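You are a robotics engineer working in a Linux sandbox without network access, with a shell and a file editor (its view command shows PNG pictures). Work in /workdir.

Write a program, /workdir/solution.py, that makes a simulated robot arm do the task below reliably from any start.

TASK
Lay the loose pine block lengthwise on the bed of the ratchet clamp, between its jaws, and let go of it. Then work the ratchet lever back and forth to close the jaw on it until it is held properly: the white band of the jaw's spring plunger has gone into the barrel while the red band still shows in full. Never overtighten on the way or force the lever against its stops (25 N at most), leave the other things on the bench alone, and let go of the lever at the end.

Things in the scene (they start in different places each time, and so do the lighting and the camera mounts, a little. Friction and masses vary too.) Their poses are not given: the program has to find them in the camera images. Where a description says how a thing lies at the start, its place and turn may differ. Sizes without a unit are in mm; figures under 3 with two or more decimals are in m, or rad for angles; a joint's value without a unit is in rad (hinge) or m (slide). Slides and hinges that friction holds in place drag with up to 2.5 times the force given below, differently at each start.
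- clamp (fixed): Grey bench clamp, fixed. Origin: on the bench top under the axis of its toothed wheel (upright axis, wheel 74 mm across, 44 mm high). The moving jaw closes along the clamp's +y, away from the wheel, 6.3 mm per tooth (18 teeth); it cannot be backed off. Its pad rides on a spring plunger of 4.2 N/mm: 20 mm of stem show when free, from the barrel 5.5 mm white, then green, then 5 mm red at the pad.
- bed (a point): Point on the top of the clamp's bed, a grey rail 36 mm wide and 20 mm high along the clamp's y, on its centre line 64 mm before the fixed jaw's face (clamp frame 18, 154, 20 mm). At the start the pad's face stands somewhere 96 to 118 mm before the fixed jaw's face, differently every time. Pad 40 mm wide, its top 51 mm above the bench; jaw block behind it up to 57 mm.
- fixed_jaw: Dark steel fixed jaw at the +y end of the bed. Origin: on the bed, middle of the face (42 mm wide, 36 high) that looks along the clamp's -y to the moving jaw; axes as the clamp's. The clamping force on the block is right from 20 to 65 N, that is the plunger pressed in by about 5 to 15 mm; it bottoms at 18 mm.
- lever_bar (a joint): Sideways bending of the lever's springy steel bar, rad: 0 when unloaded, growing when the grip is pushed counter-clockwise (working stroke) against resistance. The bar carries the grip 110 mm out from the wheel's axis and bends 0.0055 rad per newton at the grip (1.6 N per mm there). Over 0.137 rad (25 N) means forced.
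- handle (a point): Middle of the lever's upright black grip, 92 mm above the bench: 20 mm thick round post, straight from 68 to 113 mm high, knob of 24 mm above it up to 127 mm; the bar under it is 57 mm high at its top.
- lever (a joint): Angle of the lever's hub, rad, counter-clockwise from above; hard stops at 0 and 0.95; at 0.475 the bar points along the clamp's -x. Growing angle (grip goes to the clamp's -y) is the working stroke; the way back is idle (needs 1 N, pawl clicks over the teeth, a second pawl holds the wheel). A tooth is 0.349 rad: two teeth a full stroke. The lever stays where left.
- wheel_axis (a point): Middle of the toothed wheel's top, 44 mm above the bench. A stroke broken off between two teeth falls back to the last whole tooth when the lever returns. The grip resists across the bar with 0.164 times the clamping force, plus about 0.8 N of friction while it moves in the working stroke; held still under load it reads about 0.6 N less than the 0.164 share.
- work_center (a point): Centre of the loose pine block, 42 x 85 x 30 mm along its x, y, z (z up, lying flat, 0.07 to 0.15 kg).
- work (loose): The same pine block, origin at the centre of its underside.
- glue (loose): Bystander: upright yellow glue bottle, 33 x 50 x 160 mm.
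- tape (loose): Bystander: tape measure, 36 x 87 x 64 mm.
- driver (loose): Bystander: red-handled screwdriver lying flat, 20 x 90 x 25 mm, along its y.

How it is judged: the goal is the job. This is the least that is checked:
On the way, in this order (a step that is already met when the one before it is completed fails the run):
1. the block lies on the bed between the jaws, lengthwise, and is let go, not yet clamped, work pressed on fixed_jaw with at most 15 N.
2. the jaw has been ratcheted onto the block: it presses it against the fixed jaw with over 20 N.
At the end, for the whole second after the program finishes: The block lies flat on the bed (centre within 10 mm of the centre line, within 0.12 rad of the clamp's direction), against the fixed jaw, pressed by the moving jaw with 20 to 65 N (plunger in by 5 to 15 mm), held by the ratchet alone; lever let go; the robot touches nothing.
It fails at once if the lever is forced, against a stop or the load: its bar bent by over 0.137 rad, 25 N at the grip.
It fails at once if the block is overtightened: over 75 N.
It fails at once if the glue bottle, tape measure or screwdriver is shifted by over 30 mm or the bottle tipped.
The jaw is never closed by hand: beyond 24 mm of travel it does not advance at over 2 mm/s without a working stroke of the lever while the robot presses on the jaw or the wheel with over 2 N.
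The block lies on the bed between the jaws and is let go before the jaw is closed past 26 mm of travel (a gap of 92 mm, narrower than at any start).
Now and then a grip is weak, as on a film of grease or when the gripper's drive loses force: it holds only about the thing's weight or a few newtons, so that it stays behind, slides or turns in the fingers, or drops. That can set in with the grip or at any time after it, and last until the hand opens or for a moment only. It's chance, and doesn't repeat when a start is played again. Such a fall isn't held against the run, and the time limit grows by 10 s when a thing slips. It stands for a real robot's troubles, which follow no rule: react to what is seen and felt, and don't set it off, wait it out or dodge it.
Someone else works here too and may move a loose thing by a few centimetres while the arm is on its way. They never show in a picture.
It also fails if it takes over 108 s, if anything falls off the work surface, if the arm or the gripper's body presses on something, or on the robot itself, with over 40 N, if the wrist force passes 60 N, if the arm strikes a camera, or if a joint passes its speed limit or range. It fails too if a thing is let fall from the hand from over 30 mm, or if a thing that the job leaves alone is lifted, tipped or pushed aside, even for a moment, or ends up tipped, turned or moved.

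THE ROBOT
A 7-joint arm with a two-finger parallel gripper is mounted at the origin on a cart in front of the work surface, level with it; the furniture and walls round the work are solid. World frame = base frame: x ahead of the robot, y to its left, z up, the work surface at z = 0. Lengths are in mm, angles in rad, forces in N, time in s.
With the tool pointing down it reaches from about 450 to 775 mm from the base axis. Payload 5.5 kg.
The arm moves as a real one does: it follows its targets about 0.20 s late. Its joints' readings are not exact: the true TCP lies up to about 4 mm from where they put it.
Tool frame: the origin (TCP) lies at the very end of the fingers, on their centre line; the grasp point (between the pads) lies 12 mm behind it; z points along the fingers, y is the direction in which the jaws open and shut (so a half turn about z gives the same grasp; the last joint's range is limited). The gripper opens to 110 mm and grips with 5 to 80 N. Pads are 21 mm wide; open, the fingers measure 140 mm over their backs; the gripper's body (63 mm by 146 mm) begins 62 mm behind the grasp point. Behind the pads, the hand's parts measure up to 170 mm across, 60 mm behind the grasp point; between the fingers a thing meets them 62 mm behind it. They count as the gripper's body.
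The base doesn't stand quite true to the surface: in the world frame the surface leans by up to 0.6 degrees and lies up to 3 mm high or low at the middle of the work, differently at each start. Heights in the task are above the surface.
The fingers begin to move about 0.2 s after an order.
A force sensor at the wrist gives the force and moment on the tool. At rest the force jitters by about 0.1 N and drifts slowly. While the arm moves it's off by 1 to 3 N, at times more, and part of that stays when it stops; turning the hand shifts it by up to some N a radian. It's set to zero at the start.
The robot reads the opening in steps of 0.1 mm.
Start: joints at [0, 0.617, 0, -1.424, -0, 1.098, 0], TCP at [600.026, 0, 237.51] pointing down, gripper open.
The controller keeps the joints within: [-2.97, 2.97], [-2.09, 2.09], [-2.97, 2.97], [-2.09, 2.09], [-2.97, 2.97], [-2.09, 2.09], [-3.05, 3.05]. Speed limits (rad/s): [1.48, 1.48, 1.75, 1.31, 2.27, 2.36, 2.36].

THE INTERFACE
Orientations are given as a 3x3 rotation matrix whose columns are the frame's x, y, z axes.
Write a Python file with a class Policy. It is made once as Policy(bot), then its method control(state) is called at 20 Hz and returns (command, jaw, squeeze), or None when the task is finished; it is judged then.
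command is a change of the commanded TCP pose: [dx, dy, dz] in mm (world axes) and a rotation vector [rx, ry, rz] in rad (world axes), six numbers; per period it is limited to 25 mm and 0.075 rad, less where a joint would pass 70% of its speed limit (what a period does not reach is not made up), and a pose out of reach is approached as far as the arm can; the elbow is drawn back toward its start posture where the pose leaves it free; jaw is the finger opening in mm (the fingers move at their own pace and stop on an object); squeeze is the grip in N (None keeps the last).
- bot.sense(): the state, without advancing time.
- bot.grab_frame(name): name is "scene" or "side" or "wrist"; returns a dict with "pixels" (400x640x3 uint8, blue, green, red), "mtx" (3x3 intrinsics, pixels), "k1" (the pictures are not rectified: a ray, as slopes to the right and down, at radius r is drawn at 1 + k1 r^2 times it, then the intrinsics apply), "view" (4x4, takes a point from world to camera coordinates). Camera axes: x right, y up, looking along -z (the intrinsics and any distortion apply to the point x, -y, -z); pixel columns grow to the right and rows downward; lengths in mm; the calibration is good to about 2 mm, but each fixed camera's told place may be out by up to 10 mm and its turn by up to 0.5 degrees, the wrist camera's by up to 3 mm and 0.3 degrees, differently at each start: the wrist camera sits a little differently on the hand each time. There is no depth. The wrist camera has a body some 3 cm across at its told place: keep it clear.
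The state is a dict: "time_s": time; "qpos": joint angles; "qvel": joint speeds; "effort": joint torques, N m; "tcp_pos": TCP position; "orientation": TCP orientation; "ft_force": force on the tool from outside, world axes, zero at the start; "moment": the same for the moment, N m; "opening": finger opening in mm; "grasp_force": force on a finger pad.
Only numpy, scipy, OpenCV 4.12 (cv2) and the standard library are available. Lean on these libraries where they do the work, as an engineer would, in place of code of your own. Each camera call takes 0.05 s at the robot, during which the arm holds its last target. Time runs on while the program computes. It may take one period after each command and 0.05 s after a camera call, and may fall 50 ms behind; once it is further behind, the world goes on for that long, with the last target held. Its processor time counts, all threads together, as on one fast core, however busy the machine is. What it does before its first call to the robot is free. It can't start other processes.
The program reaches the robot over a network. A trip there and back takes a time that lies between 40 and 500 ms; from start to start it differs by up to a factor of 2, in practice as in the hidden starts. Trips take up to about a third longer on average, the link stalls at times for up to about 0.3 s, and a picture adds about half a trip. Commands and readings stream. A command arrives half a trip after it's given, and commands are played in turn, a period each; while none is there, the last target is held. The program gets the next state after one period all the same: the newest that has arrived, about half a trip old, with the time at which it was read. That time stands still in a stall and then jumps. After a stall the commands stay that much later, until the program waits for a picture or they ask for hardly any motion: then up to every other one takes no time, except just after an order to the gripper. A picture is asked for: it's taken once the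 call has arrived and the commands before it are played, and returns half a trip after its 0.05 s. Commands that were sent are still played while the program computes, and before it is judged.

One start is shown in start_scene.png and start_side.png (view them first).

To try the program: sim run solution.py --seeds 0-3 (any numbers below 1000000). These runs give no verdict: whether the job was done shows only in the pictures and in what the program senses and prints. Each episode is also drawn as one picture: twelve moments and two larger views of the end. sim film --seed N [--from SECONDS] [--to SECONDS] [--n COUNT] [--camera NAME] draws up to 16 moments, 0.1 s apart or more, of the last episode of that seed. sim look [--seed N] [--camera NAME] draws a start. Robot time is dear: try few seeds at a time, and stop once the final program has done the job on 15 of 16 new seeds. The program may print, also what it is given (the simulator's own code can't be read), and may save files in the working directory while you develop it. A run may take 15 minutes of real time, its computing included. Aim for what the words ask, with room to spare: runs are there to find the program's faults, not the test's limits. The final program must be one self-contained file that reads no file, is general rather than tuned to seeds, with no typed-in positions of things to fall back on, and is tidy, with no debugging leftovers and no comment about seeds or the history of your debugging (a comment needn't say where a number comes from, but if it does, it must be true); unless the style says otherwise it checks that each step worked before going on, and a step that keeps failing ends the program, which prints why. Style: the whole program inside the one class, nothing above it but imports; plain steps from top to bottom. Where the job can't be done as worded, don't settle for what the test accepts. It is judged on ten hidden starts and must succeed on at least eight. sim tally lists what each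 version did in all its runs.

View /workdir/start_scene.png

View /workdir/start_side.png

```bash
cd /workdir; ls -la; sim --help; sim run --help; sim look --help; sim film --help; python3 -V; nproc
```

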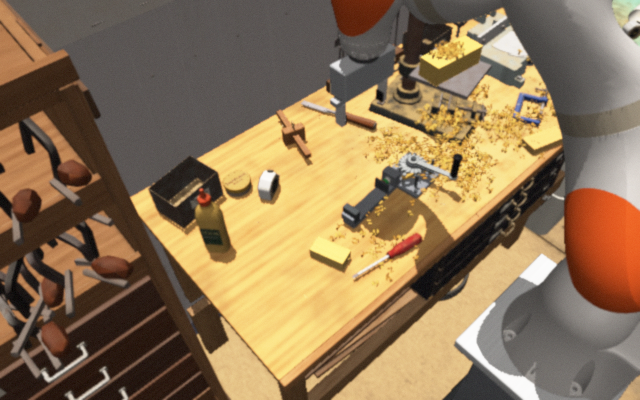

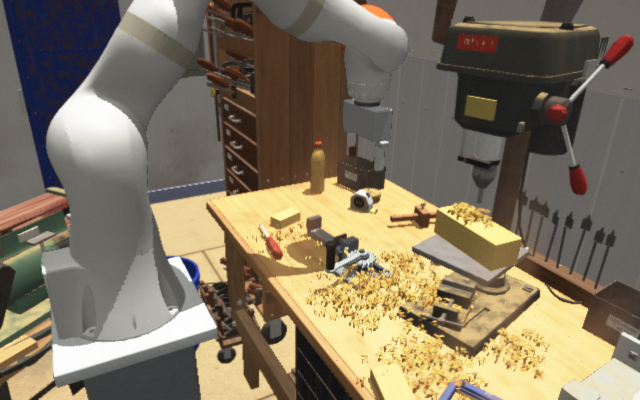

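```text
total 824
drwxr-xr-x  3 agent agent   4096 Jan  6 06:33 .
drwxr-xr-x 23 root  root    4096 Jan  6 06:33 ..
drwxr-xr-x  2 agent agent   4096 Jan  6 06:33 pics
-rw-r--r--  1 agent agent 437594 Jan  1  1970 start_scene.png
-rw-r--r--  1 agent agent 389420 Jan  1  1970 start_side.png
usage: sim [-h] {run,look,film,tally} ...

positional arguments:
  {run,look,film,tally}

options:
  -h, --help            show this help message and exit
usage: sim run [-h] [--seeds SEEDS] [--film] program

positional arguments:
  program

options:
  -h, --help     show this help message and exit
  --seeds SEEDS
  --film
usage: sim look [-h] [--seed SEED] [--camera CAMERA]

options:
  -h, --help       show this help message and exit
  --seed SEED
  --camera CAMERA
usage: sim film [-h] [--seed SEED] [--from START] [--to STOP] [--n N]
                [--camera CAMERA]

options:
  -h, --help       show this help message and exit
  --seed SEED
  --from START
  --to STOP
  --n N
  --camera CAMERA
Python 3.13.15
4
```

```bash
cd /workdir; for s in 0 1 2 3; do sim look --seed $s --camera wrist;  sim look --seed $s --camera scene; done; ls pics; python3 -c "import cv2,scipy,numpy;print(cv2.__version__,scipy.__version__,numpy.__version__)"; python3 -c "import matplotlib"
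```

```text
picture: /workdir/pics/look_1.png
picture: /workdir/pics/look_2.png
picture: /workdir/pics/look_3.png
picture: /workdir/pics/look_4.png
picture: /workdir/pics/look_5.png
picture: /workdir/pics/look_6.png
picture: /workdir/pics/look_7.png
picture: /workdir/pics/look_8.png
look_1.png
look_2.png
look_3.png
look_4.png
look_5.png
look_6.png
look_7.png
look_8.png
4.12.0 1.16.1 2.3.5
Traceback (most recent call last):
  File "<string>", line 1, in <module>
    import matplotlib
ModuleNotFoundError: No module named 'matplotlib'
```

```bash
cd /workdir; python3 -c "
import cv2,numpy as np
im=[cv2.imread(f'pics/look_{i}.png') for i in range(1,9)]
print([i.shape for i in im])
cv2.imwrite('m.png',np.vstack([np.hstack(im[i:i+2]) for i in range(0,8,2)]))"
```

View /workdir/m.png

```text
[(400, 640, 3), (400, 640, 3), (400, 640, 3), (400, 640, 3), (400, 640, 3), (400, 640, 3), (400, 640, 3), (400, 640, 3)]
```

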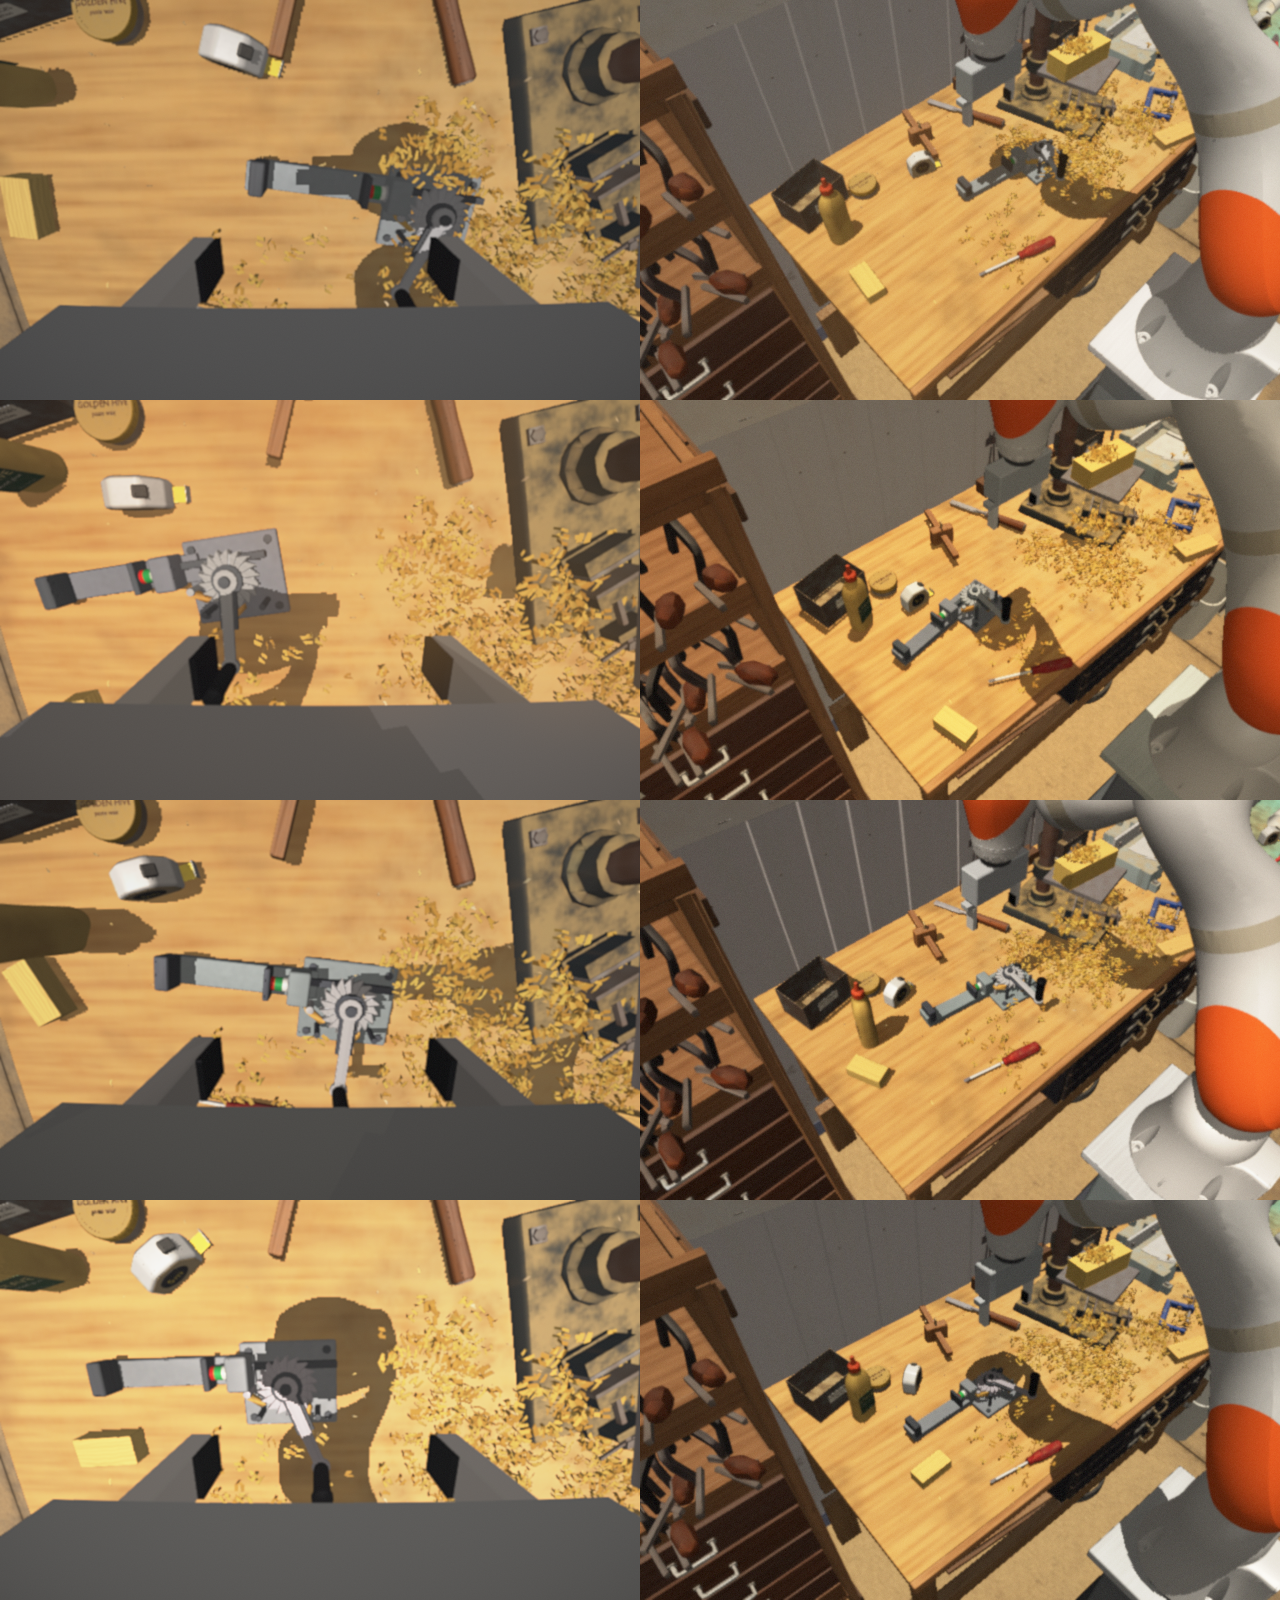

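```bash
cd /workdir; mkdir -p looks; for s in $(seq 4 27); do for c in wrist scene; do p=$(sim look --seed $s --camera $c | awk '{print $2}'); cp $p looks/${c}_$s.png; done; done; python3 -c "
import cv2,numpy as np
for c in ['scene','wrist']:
  im=[cv2.imread(f'looks/{c}_{i}.png') for i in range(4,28)]
  if c=='scene': im=[i[80:400,100:520] for i in im]
  else: im=[cv2.resize(i[:320],None,fx=.7,fy=.7,interpolation=cv2.INTER_AREA) for i in im]
  cv2.imwrite(f'm_{c}.png',np.vstack([np.hstack(im[i:i+4]) for i in range(0,24,4)]))"; sim tally
```

View /workdir/m_scene.png

View /workdir/m_wrist.png

```text
no runs yet
```

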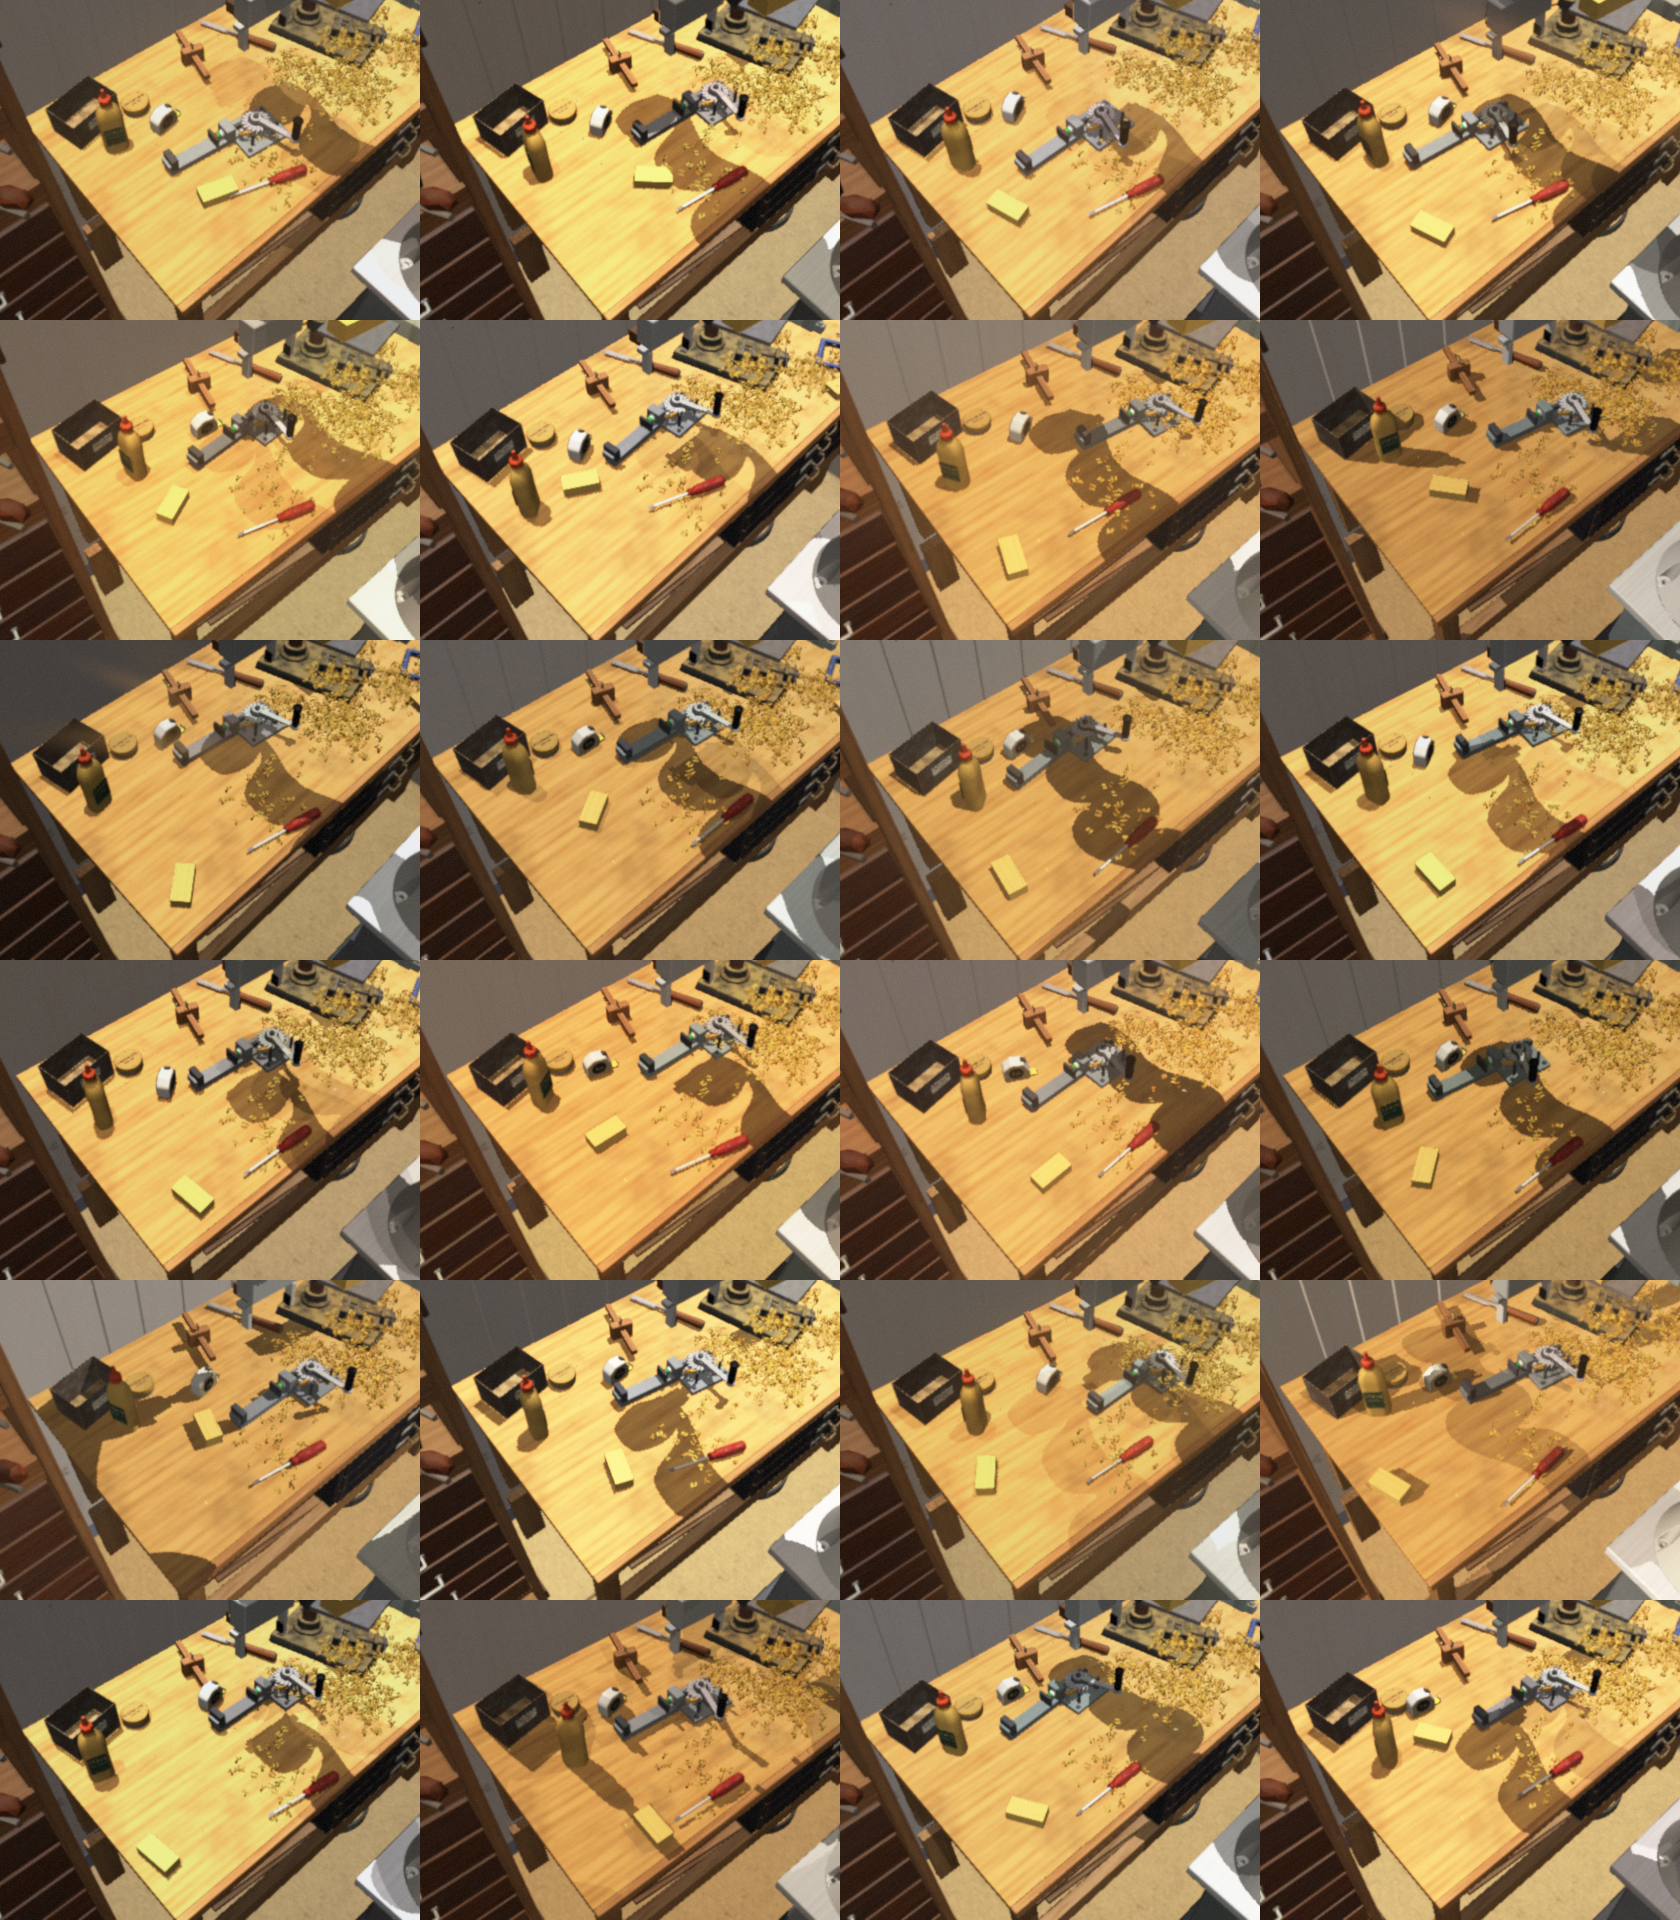

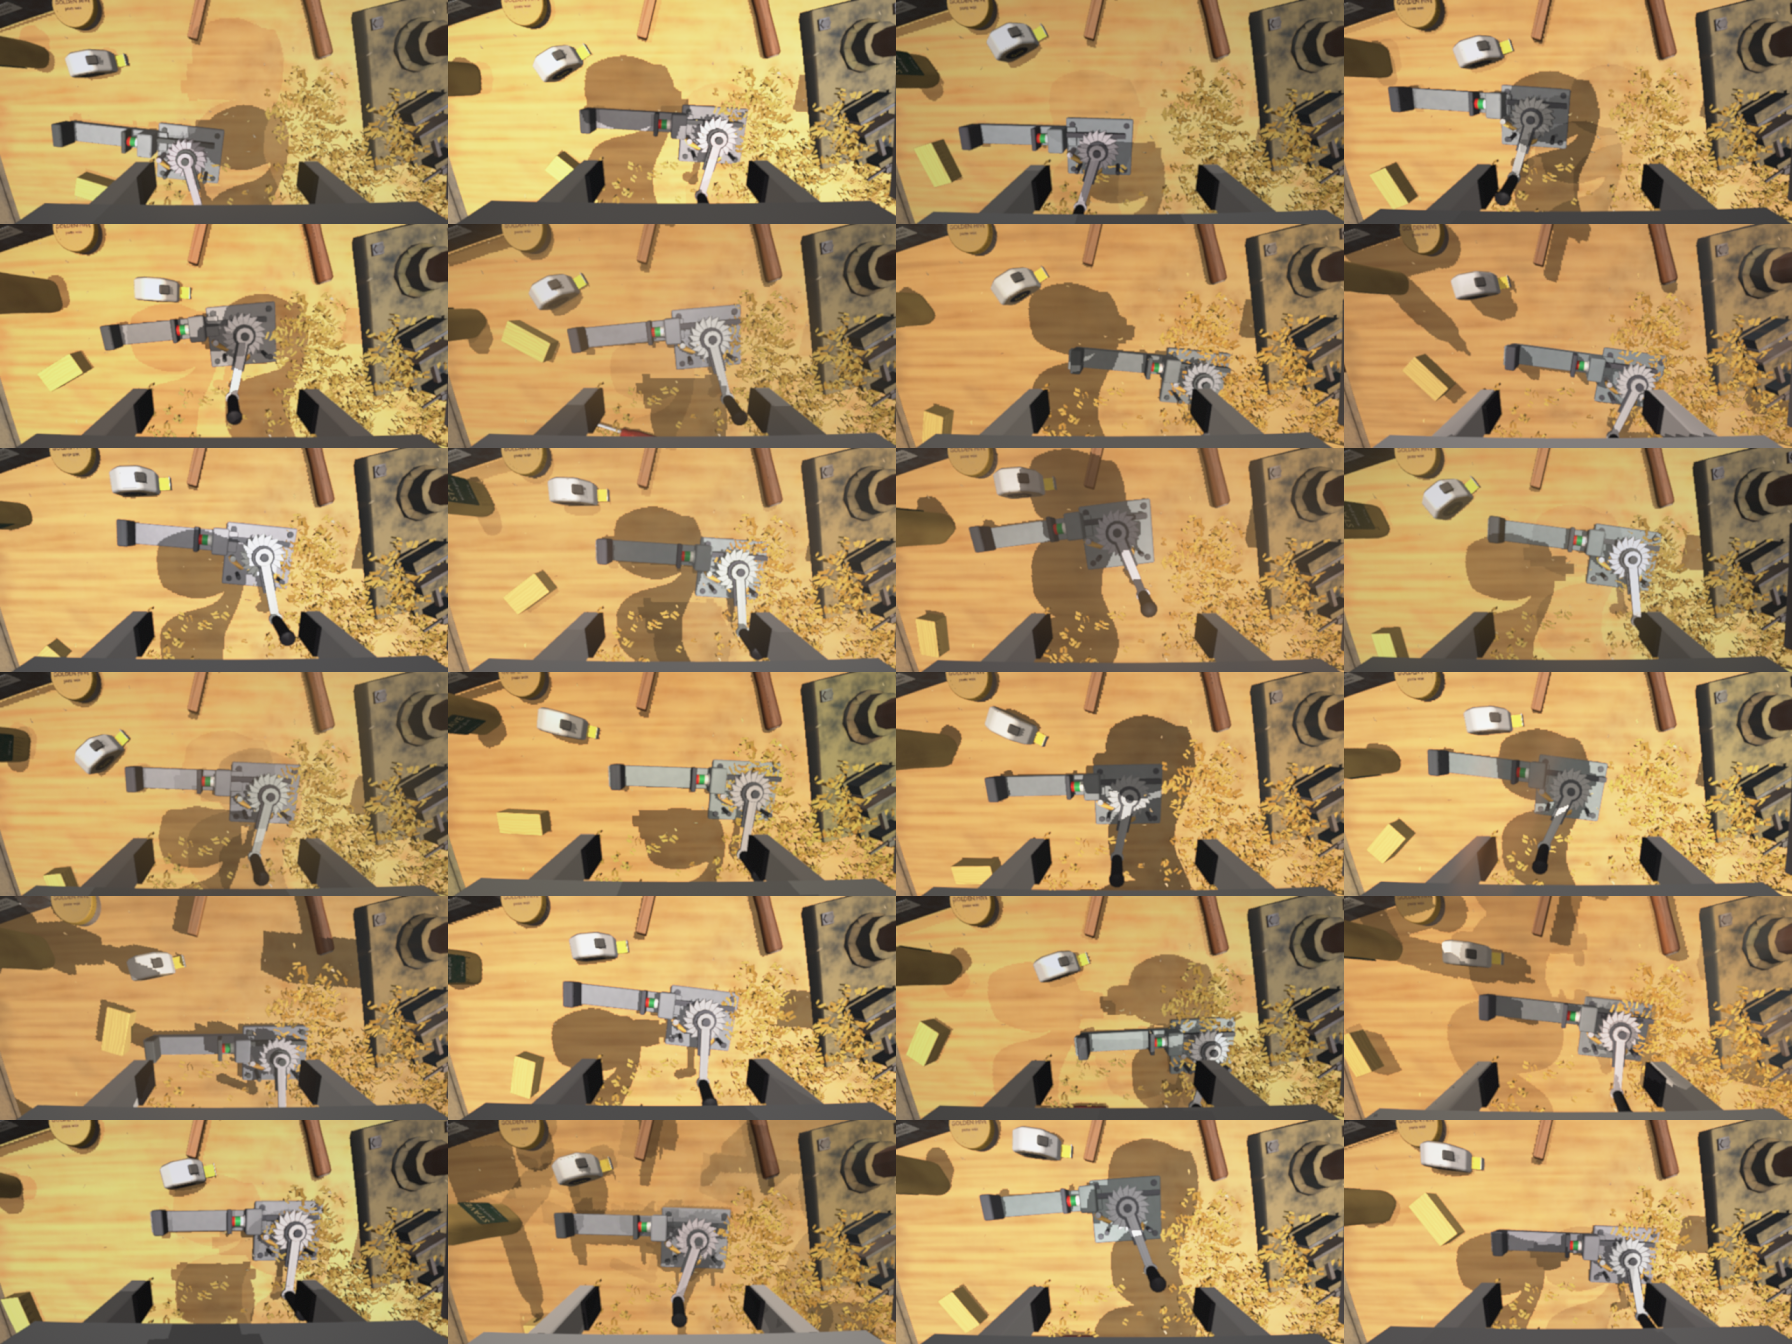

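```bash
cd /workdir; mkdir -p data; cat > probe.py <<'E'
import numpy as np, pickle, time
from scipy.spatial.transform import Rotation as Rot
class Policy:
    def __init__(s,bot):
        s.bot=bot; s.g=s.run(); s.fr=[]
    def control(s,st):
        s.st=st
        return next(s.g,None)
    def snap(s,n='wrist'):
        t=s.st['time_s']
        f=s.bot.grab_frame(n); f=dict(f); f['st']=s.bot.sense(); f['name']=n; s.fr.append(f)
        print(n,t,f['st']['time_s'])
        return f
    def move(s,p,yaw):
        d=np.array(p)-s.p; dy=yaw-s.yaw
        n=int(max(np.linalg.norm(d)/8,abs(dy)/.04,6))
        u=np.diff((1-np.cos(np.linspace(0,np.pi,n+1)))/2)
        for k in u:
            yield (list(d*k)+[0,0,dy*k],110,None)
        s.p=np.array(p,float); s.yaw=yaw
        for i in range(20):
            yield ([0]*6,110,None)
            if i%3==0: print(round(s.st['time_s'],2),np.round(s.st['tcp_pos']-s.p,2),np.round(s.st['ft_force'],2))
    def run(s):
        np.set_printoptions(precision=4,suppress=True)
        s.p=np.array(s.st['tcp_pos']); s.yaw=0
        print(s.st)
        for n in ['scene','side','wrist']:
            f=s.snap(n); print(f['mtx'],f['k1'],np.linalg.inv(f['view']))
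        T=np.eye(4);T[:3,:3]=s.st['orientation'];T[:3,3]=s.st['tcp_pos']
        print(np.linalg.inv(T)@np.linalg.inv(f['view']))
        for p,y in [((520,60,200),0),((520,200,220),0),((560,100,150),0),((560,30,150),0),((580,130,170),1.57),((580,130,170),0),((580,130,170),-1.57)]:
            yield from s.move(p,y); s.snap(); print(s.st['qpos'])
        s.snap('scene')
        pickle.dump(s.fr,open('data/probe.pkl','wb'))
E
sim run probe.py --seeds 1; ls data
```

```text
seed 1: ran (20.91 s)
  peaks (forces smoothed over 0.04 s; joint_speed as a share of its limit): {'wrist_N': 2.53, 'joint_speed': 0.48}
  printed:
    {'time_s': 0.0, 'qpos': array([ 0.    ,  0.6173,  0.    , -1.4244,  0.    ,  1.0983, -0.    ]), 'qvel': array([-0.001 ,  0.0001,  0.0013,  0.0012,  0.0006,  0.0012,  0.0004]), 'effort': array([ -0.0234, -59.7757,  -0.4258,  24.9421,  -0.5782,  -0.0043,
             0.0663]), 'tcp_pos': array([600.0228,   0.002 , 237.5066]), 'orientation': array([[-1.    , -0.    ,  0.0016],
           [-0.    ,  1.    ,  0.    ],
           [-0.0016,  0.    , -1.    ]]), 'ft_force': array([0., 0., 0.]), 'moment': array([ 0.0058, -0.0133,  0.0039]), 'grasp_force': 0.0, 'opening': 110.49000000000001}
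    scene 0.0 0.2667
    [[507.3802   0.     327.4347]
     [  0.     507.3802 201.2855]
     [  0.       0.       1.    ]] -0.07210374432621458 [[ -0.6507   0.5877  -0.4808  20.9605]
     [ -0.7594  -0.5039   0.4117 632.6982]
     [ -0.0003   0.633    0.7742 972.5248]
     [  0.       0.       0.       1.    ]]
    side 0.0 0.625
    [[464.987    0.     323.5328]
     [  0.     464.987  202.9834]
     [  0.       0.       1.    ]] -0.029807311159170208 [[   0.857     0.2351   -0.4586  -49.2055]
     [  -0.5151    0.3606   -0.7776 -903.3723]
     [  -0.0174    0.9026    0.4301  626.5323]
     [   0.        0.        0.        1.    ]]
    wrist 0.0 0.9833
    [[281.9635   0.     316.3179]
     [  0.     281.9635 198.582 ]
     [  0.       0.       1.    ]] -0.04451801746364212 [[ -0.0003   0.9656   0.2601 664.1723]
     [ -1.      -0.0003  -0.0001   3.495 ]
     [  0.      -0.2601   0.9656 375.5273]
     [  0.       0.       0.       1.    ]]
    [[   0.0003   -0.9652   -0.2617  -64.3679]
     [  -1.       -0.0003   -0.0001    3.493 ]
     [  -0.        0.2617   -0.9652 -137.919 ]
     [   0.        0.        0.        1.    ]]
    1.68 [ 45.03 -33.11  20.82] [-0.12  0.06  0.18]
    1.83 [ 20.55 -14.64   9.37] [-0.75  1.57  1.55]
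    1.98 [ 5.59 -3.81  2.54] [-1.4   1.   -0.28]
    2.12 [ 1.4  -0.9   0.66] [-0.18  0.62 -0.01]
    2.28 [ 0.25 -0.17  0.12] [0.35 0.12 0.08]
    2.43 [ 0.06 -0.04  0.03] [ 0.01 -0.02 -0.09]
    2.58 [ 0.02 -0.01  0.01] [ 0.08  0.13 -0.04]
    wrist 2.6333 3.0083
    [ 0.1078  0.5106  0.0095 -1.713  -0.0061  0.9165  0.1198]
    3.91 [  0.66 -51.29  -7.31] [-1.85  0.68 -0.94]
    4.05 [  0.48 -22.63  -3.24] [0.4  2.67 0.53]
    4.2 [ 0.16 -5.97 -0.89] [-0.07  0.92  0.22]
    4.36 [ 0.02 -1.16 -0.18] [0.33 0.27 0.47]
    4.51 [ 0.02 -0.24 -0.03] [ 0.    0.04 -0.1 ]
    4.66 [ 0.   -0.05 -0.  ] [ 0.06 -0.17 -0.25]
    4.81 [-0.   -0.01 -0.01] [-0.07 -0.07 -0.11]
    wrist 4.85 5.2167
    [ 0.3484  0.5493  0.0265 -1.5883 -0.0171  1.0027  0.3802]
    6.08 [-15.94  41.24  28.75] [ 0.81 -1.41  1.26]
    6.22 [-6.79 17.88 12.48] [ 0.09  0.31 -0.18]
    6.37 [-1.99  5.09  3.59] [-0.05 -0.71 -1.39]
    6.52 [-0.45  1.08  0.77] [ 0.13 -0.36 -0.16]
    6.67 [-0.08  0.2   0.15] [ 0.08  0.03 -0.  ]
    6.83 [-0.01  0.04  0.04] [0.08 0.23 0.16]
    6.97 [0.   0.01 0.01] [-0.01  0.23  0.06]
    wrist 7.0167 7.4
    [ 0.1754  0.67    0.0021 -1.5943 -0.0021  0.8757  0.1783]
    7.85 [ 0.04 61.1  -0.01] [-1.08  3.78 -0.2 ]
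    8.0 [ 0.37 32.49  0.  ] [-0.85  0.3   0.77]
    8.15 [0.26 8.81 0.01] [ 0.55 -2.61  0.1 ]
    8.3 [0.07 1.87 0.01] [-0.42  0.12  0.42]
    8.45 [0.02 0.38 0.  ] [ 0.18  0.15 -0.1 ]
    8.59 [0.01 0.08 0.01] [-0.02  0.22  0.02]
    8.75 [0.01 0.02 0.01] [0.03 0.18 0.09]
    wrist 8.8 9.175
    [ 0.0556  0.6553 -0.0028 -1.6214  0.0021  0.8633  0.052 ]
    11.18 [-1.71 -8.65 -1.75] [-0.2   1.31  0.39]
    11.32 [-0.68 -3.44 -0.71] [0.14 2.74 0.06]
    11.47 [-0.19 -0.97 -0.2 ] [ 0.7   1.48 -0.34]
    11.62 [-0.04 -0.18 -0.05] [ 0.2   1.36 -0.12]
    11.77 [-0.01 -0.04 -0.02] [0.34 1.44 0.  ]
    11.93 [-0.01 -0.   -0.01] [ 0.27  1.37 -0.04]
    12.07 [-0.01  0.   -0.01] [ 0.3   1.21 -0.11]
    wrist 12.125 12.5
    [ 0.0742  0.7002  0.2178 -1.4947 -0.1683  0.9647 -1.2317]
    14.5 [-0.02 -0.   -0.03] [-0.36  1.03 -1.14]
    14.65 [-0.    0.02 -0.  ] [ 0.17 -0.29  0.02]
    14.8 [ 0.01  0.02 -0.  ] [ 0.29 -0.15 -0.16]
    14.95 [-0.  0.  0.] [-0.11 -0.1  -0.11]
    15.09 [ 0. -0.  0.] [ 0.02 -0.15  0.13]
    15.25 [-0. -0.  0.] [ 0.01 -0.02 -0.13]
    15.4 [-0. -0. -0.] [ 0.13 -0.05 -0.03]
    wrist 15.4417 15.8167
    [ 0.3124  0.6933 -0.1368 -1.496   0.1063  0.958   0.1457]
    17.82 [-0.01 -0.   -0.01] [-1.14  0.3  -0.17]
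    17.98 [ 0.01 -0.04 -0.01] [-1.47  0.28  0.07]
    18.12 [-0.01  0.   -0.01] [-1.12  0.1   0.09]
    18.27 [-0.01 -0.   -0.02] [-1.22  0.06  0.03]
    18.42 [-0.01  0.   -0.01] [-1.5  -0.03  0.03]
    18.57 [-0.01 -0.01 -0.01] [-1.44  0.09 -0.01]
    18.73 [-0.01 -0.01 -0.02] [-1.52  0.04  0.01]
    wrist 18.775 19.15
    [ 0.3916  0.7045 -0.2555 -1.494   0.198   0.9689  1.6519]
    scene 18.775 19.5
seed 1 drawn, picture: /workdir/pics/film_1_1.png
1 run
probe.pkl
```

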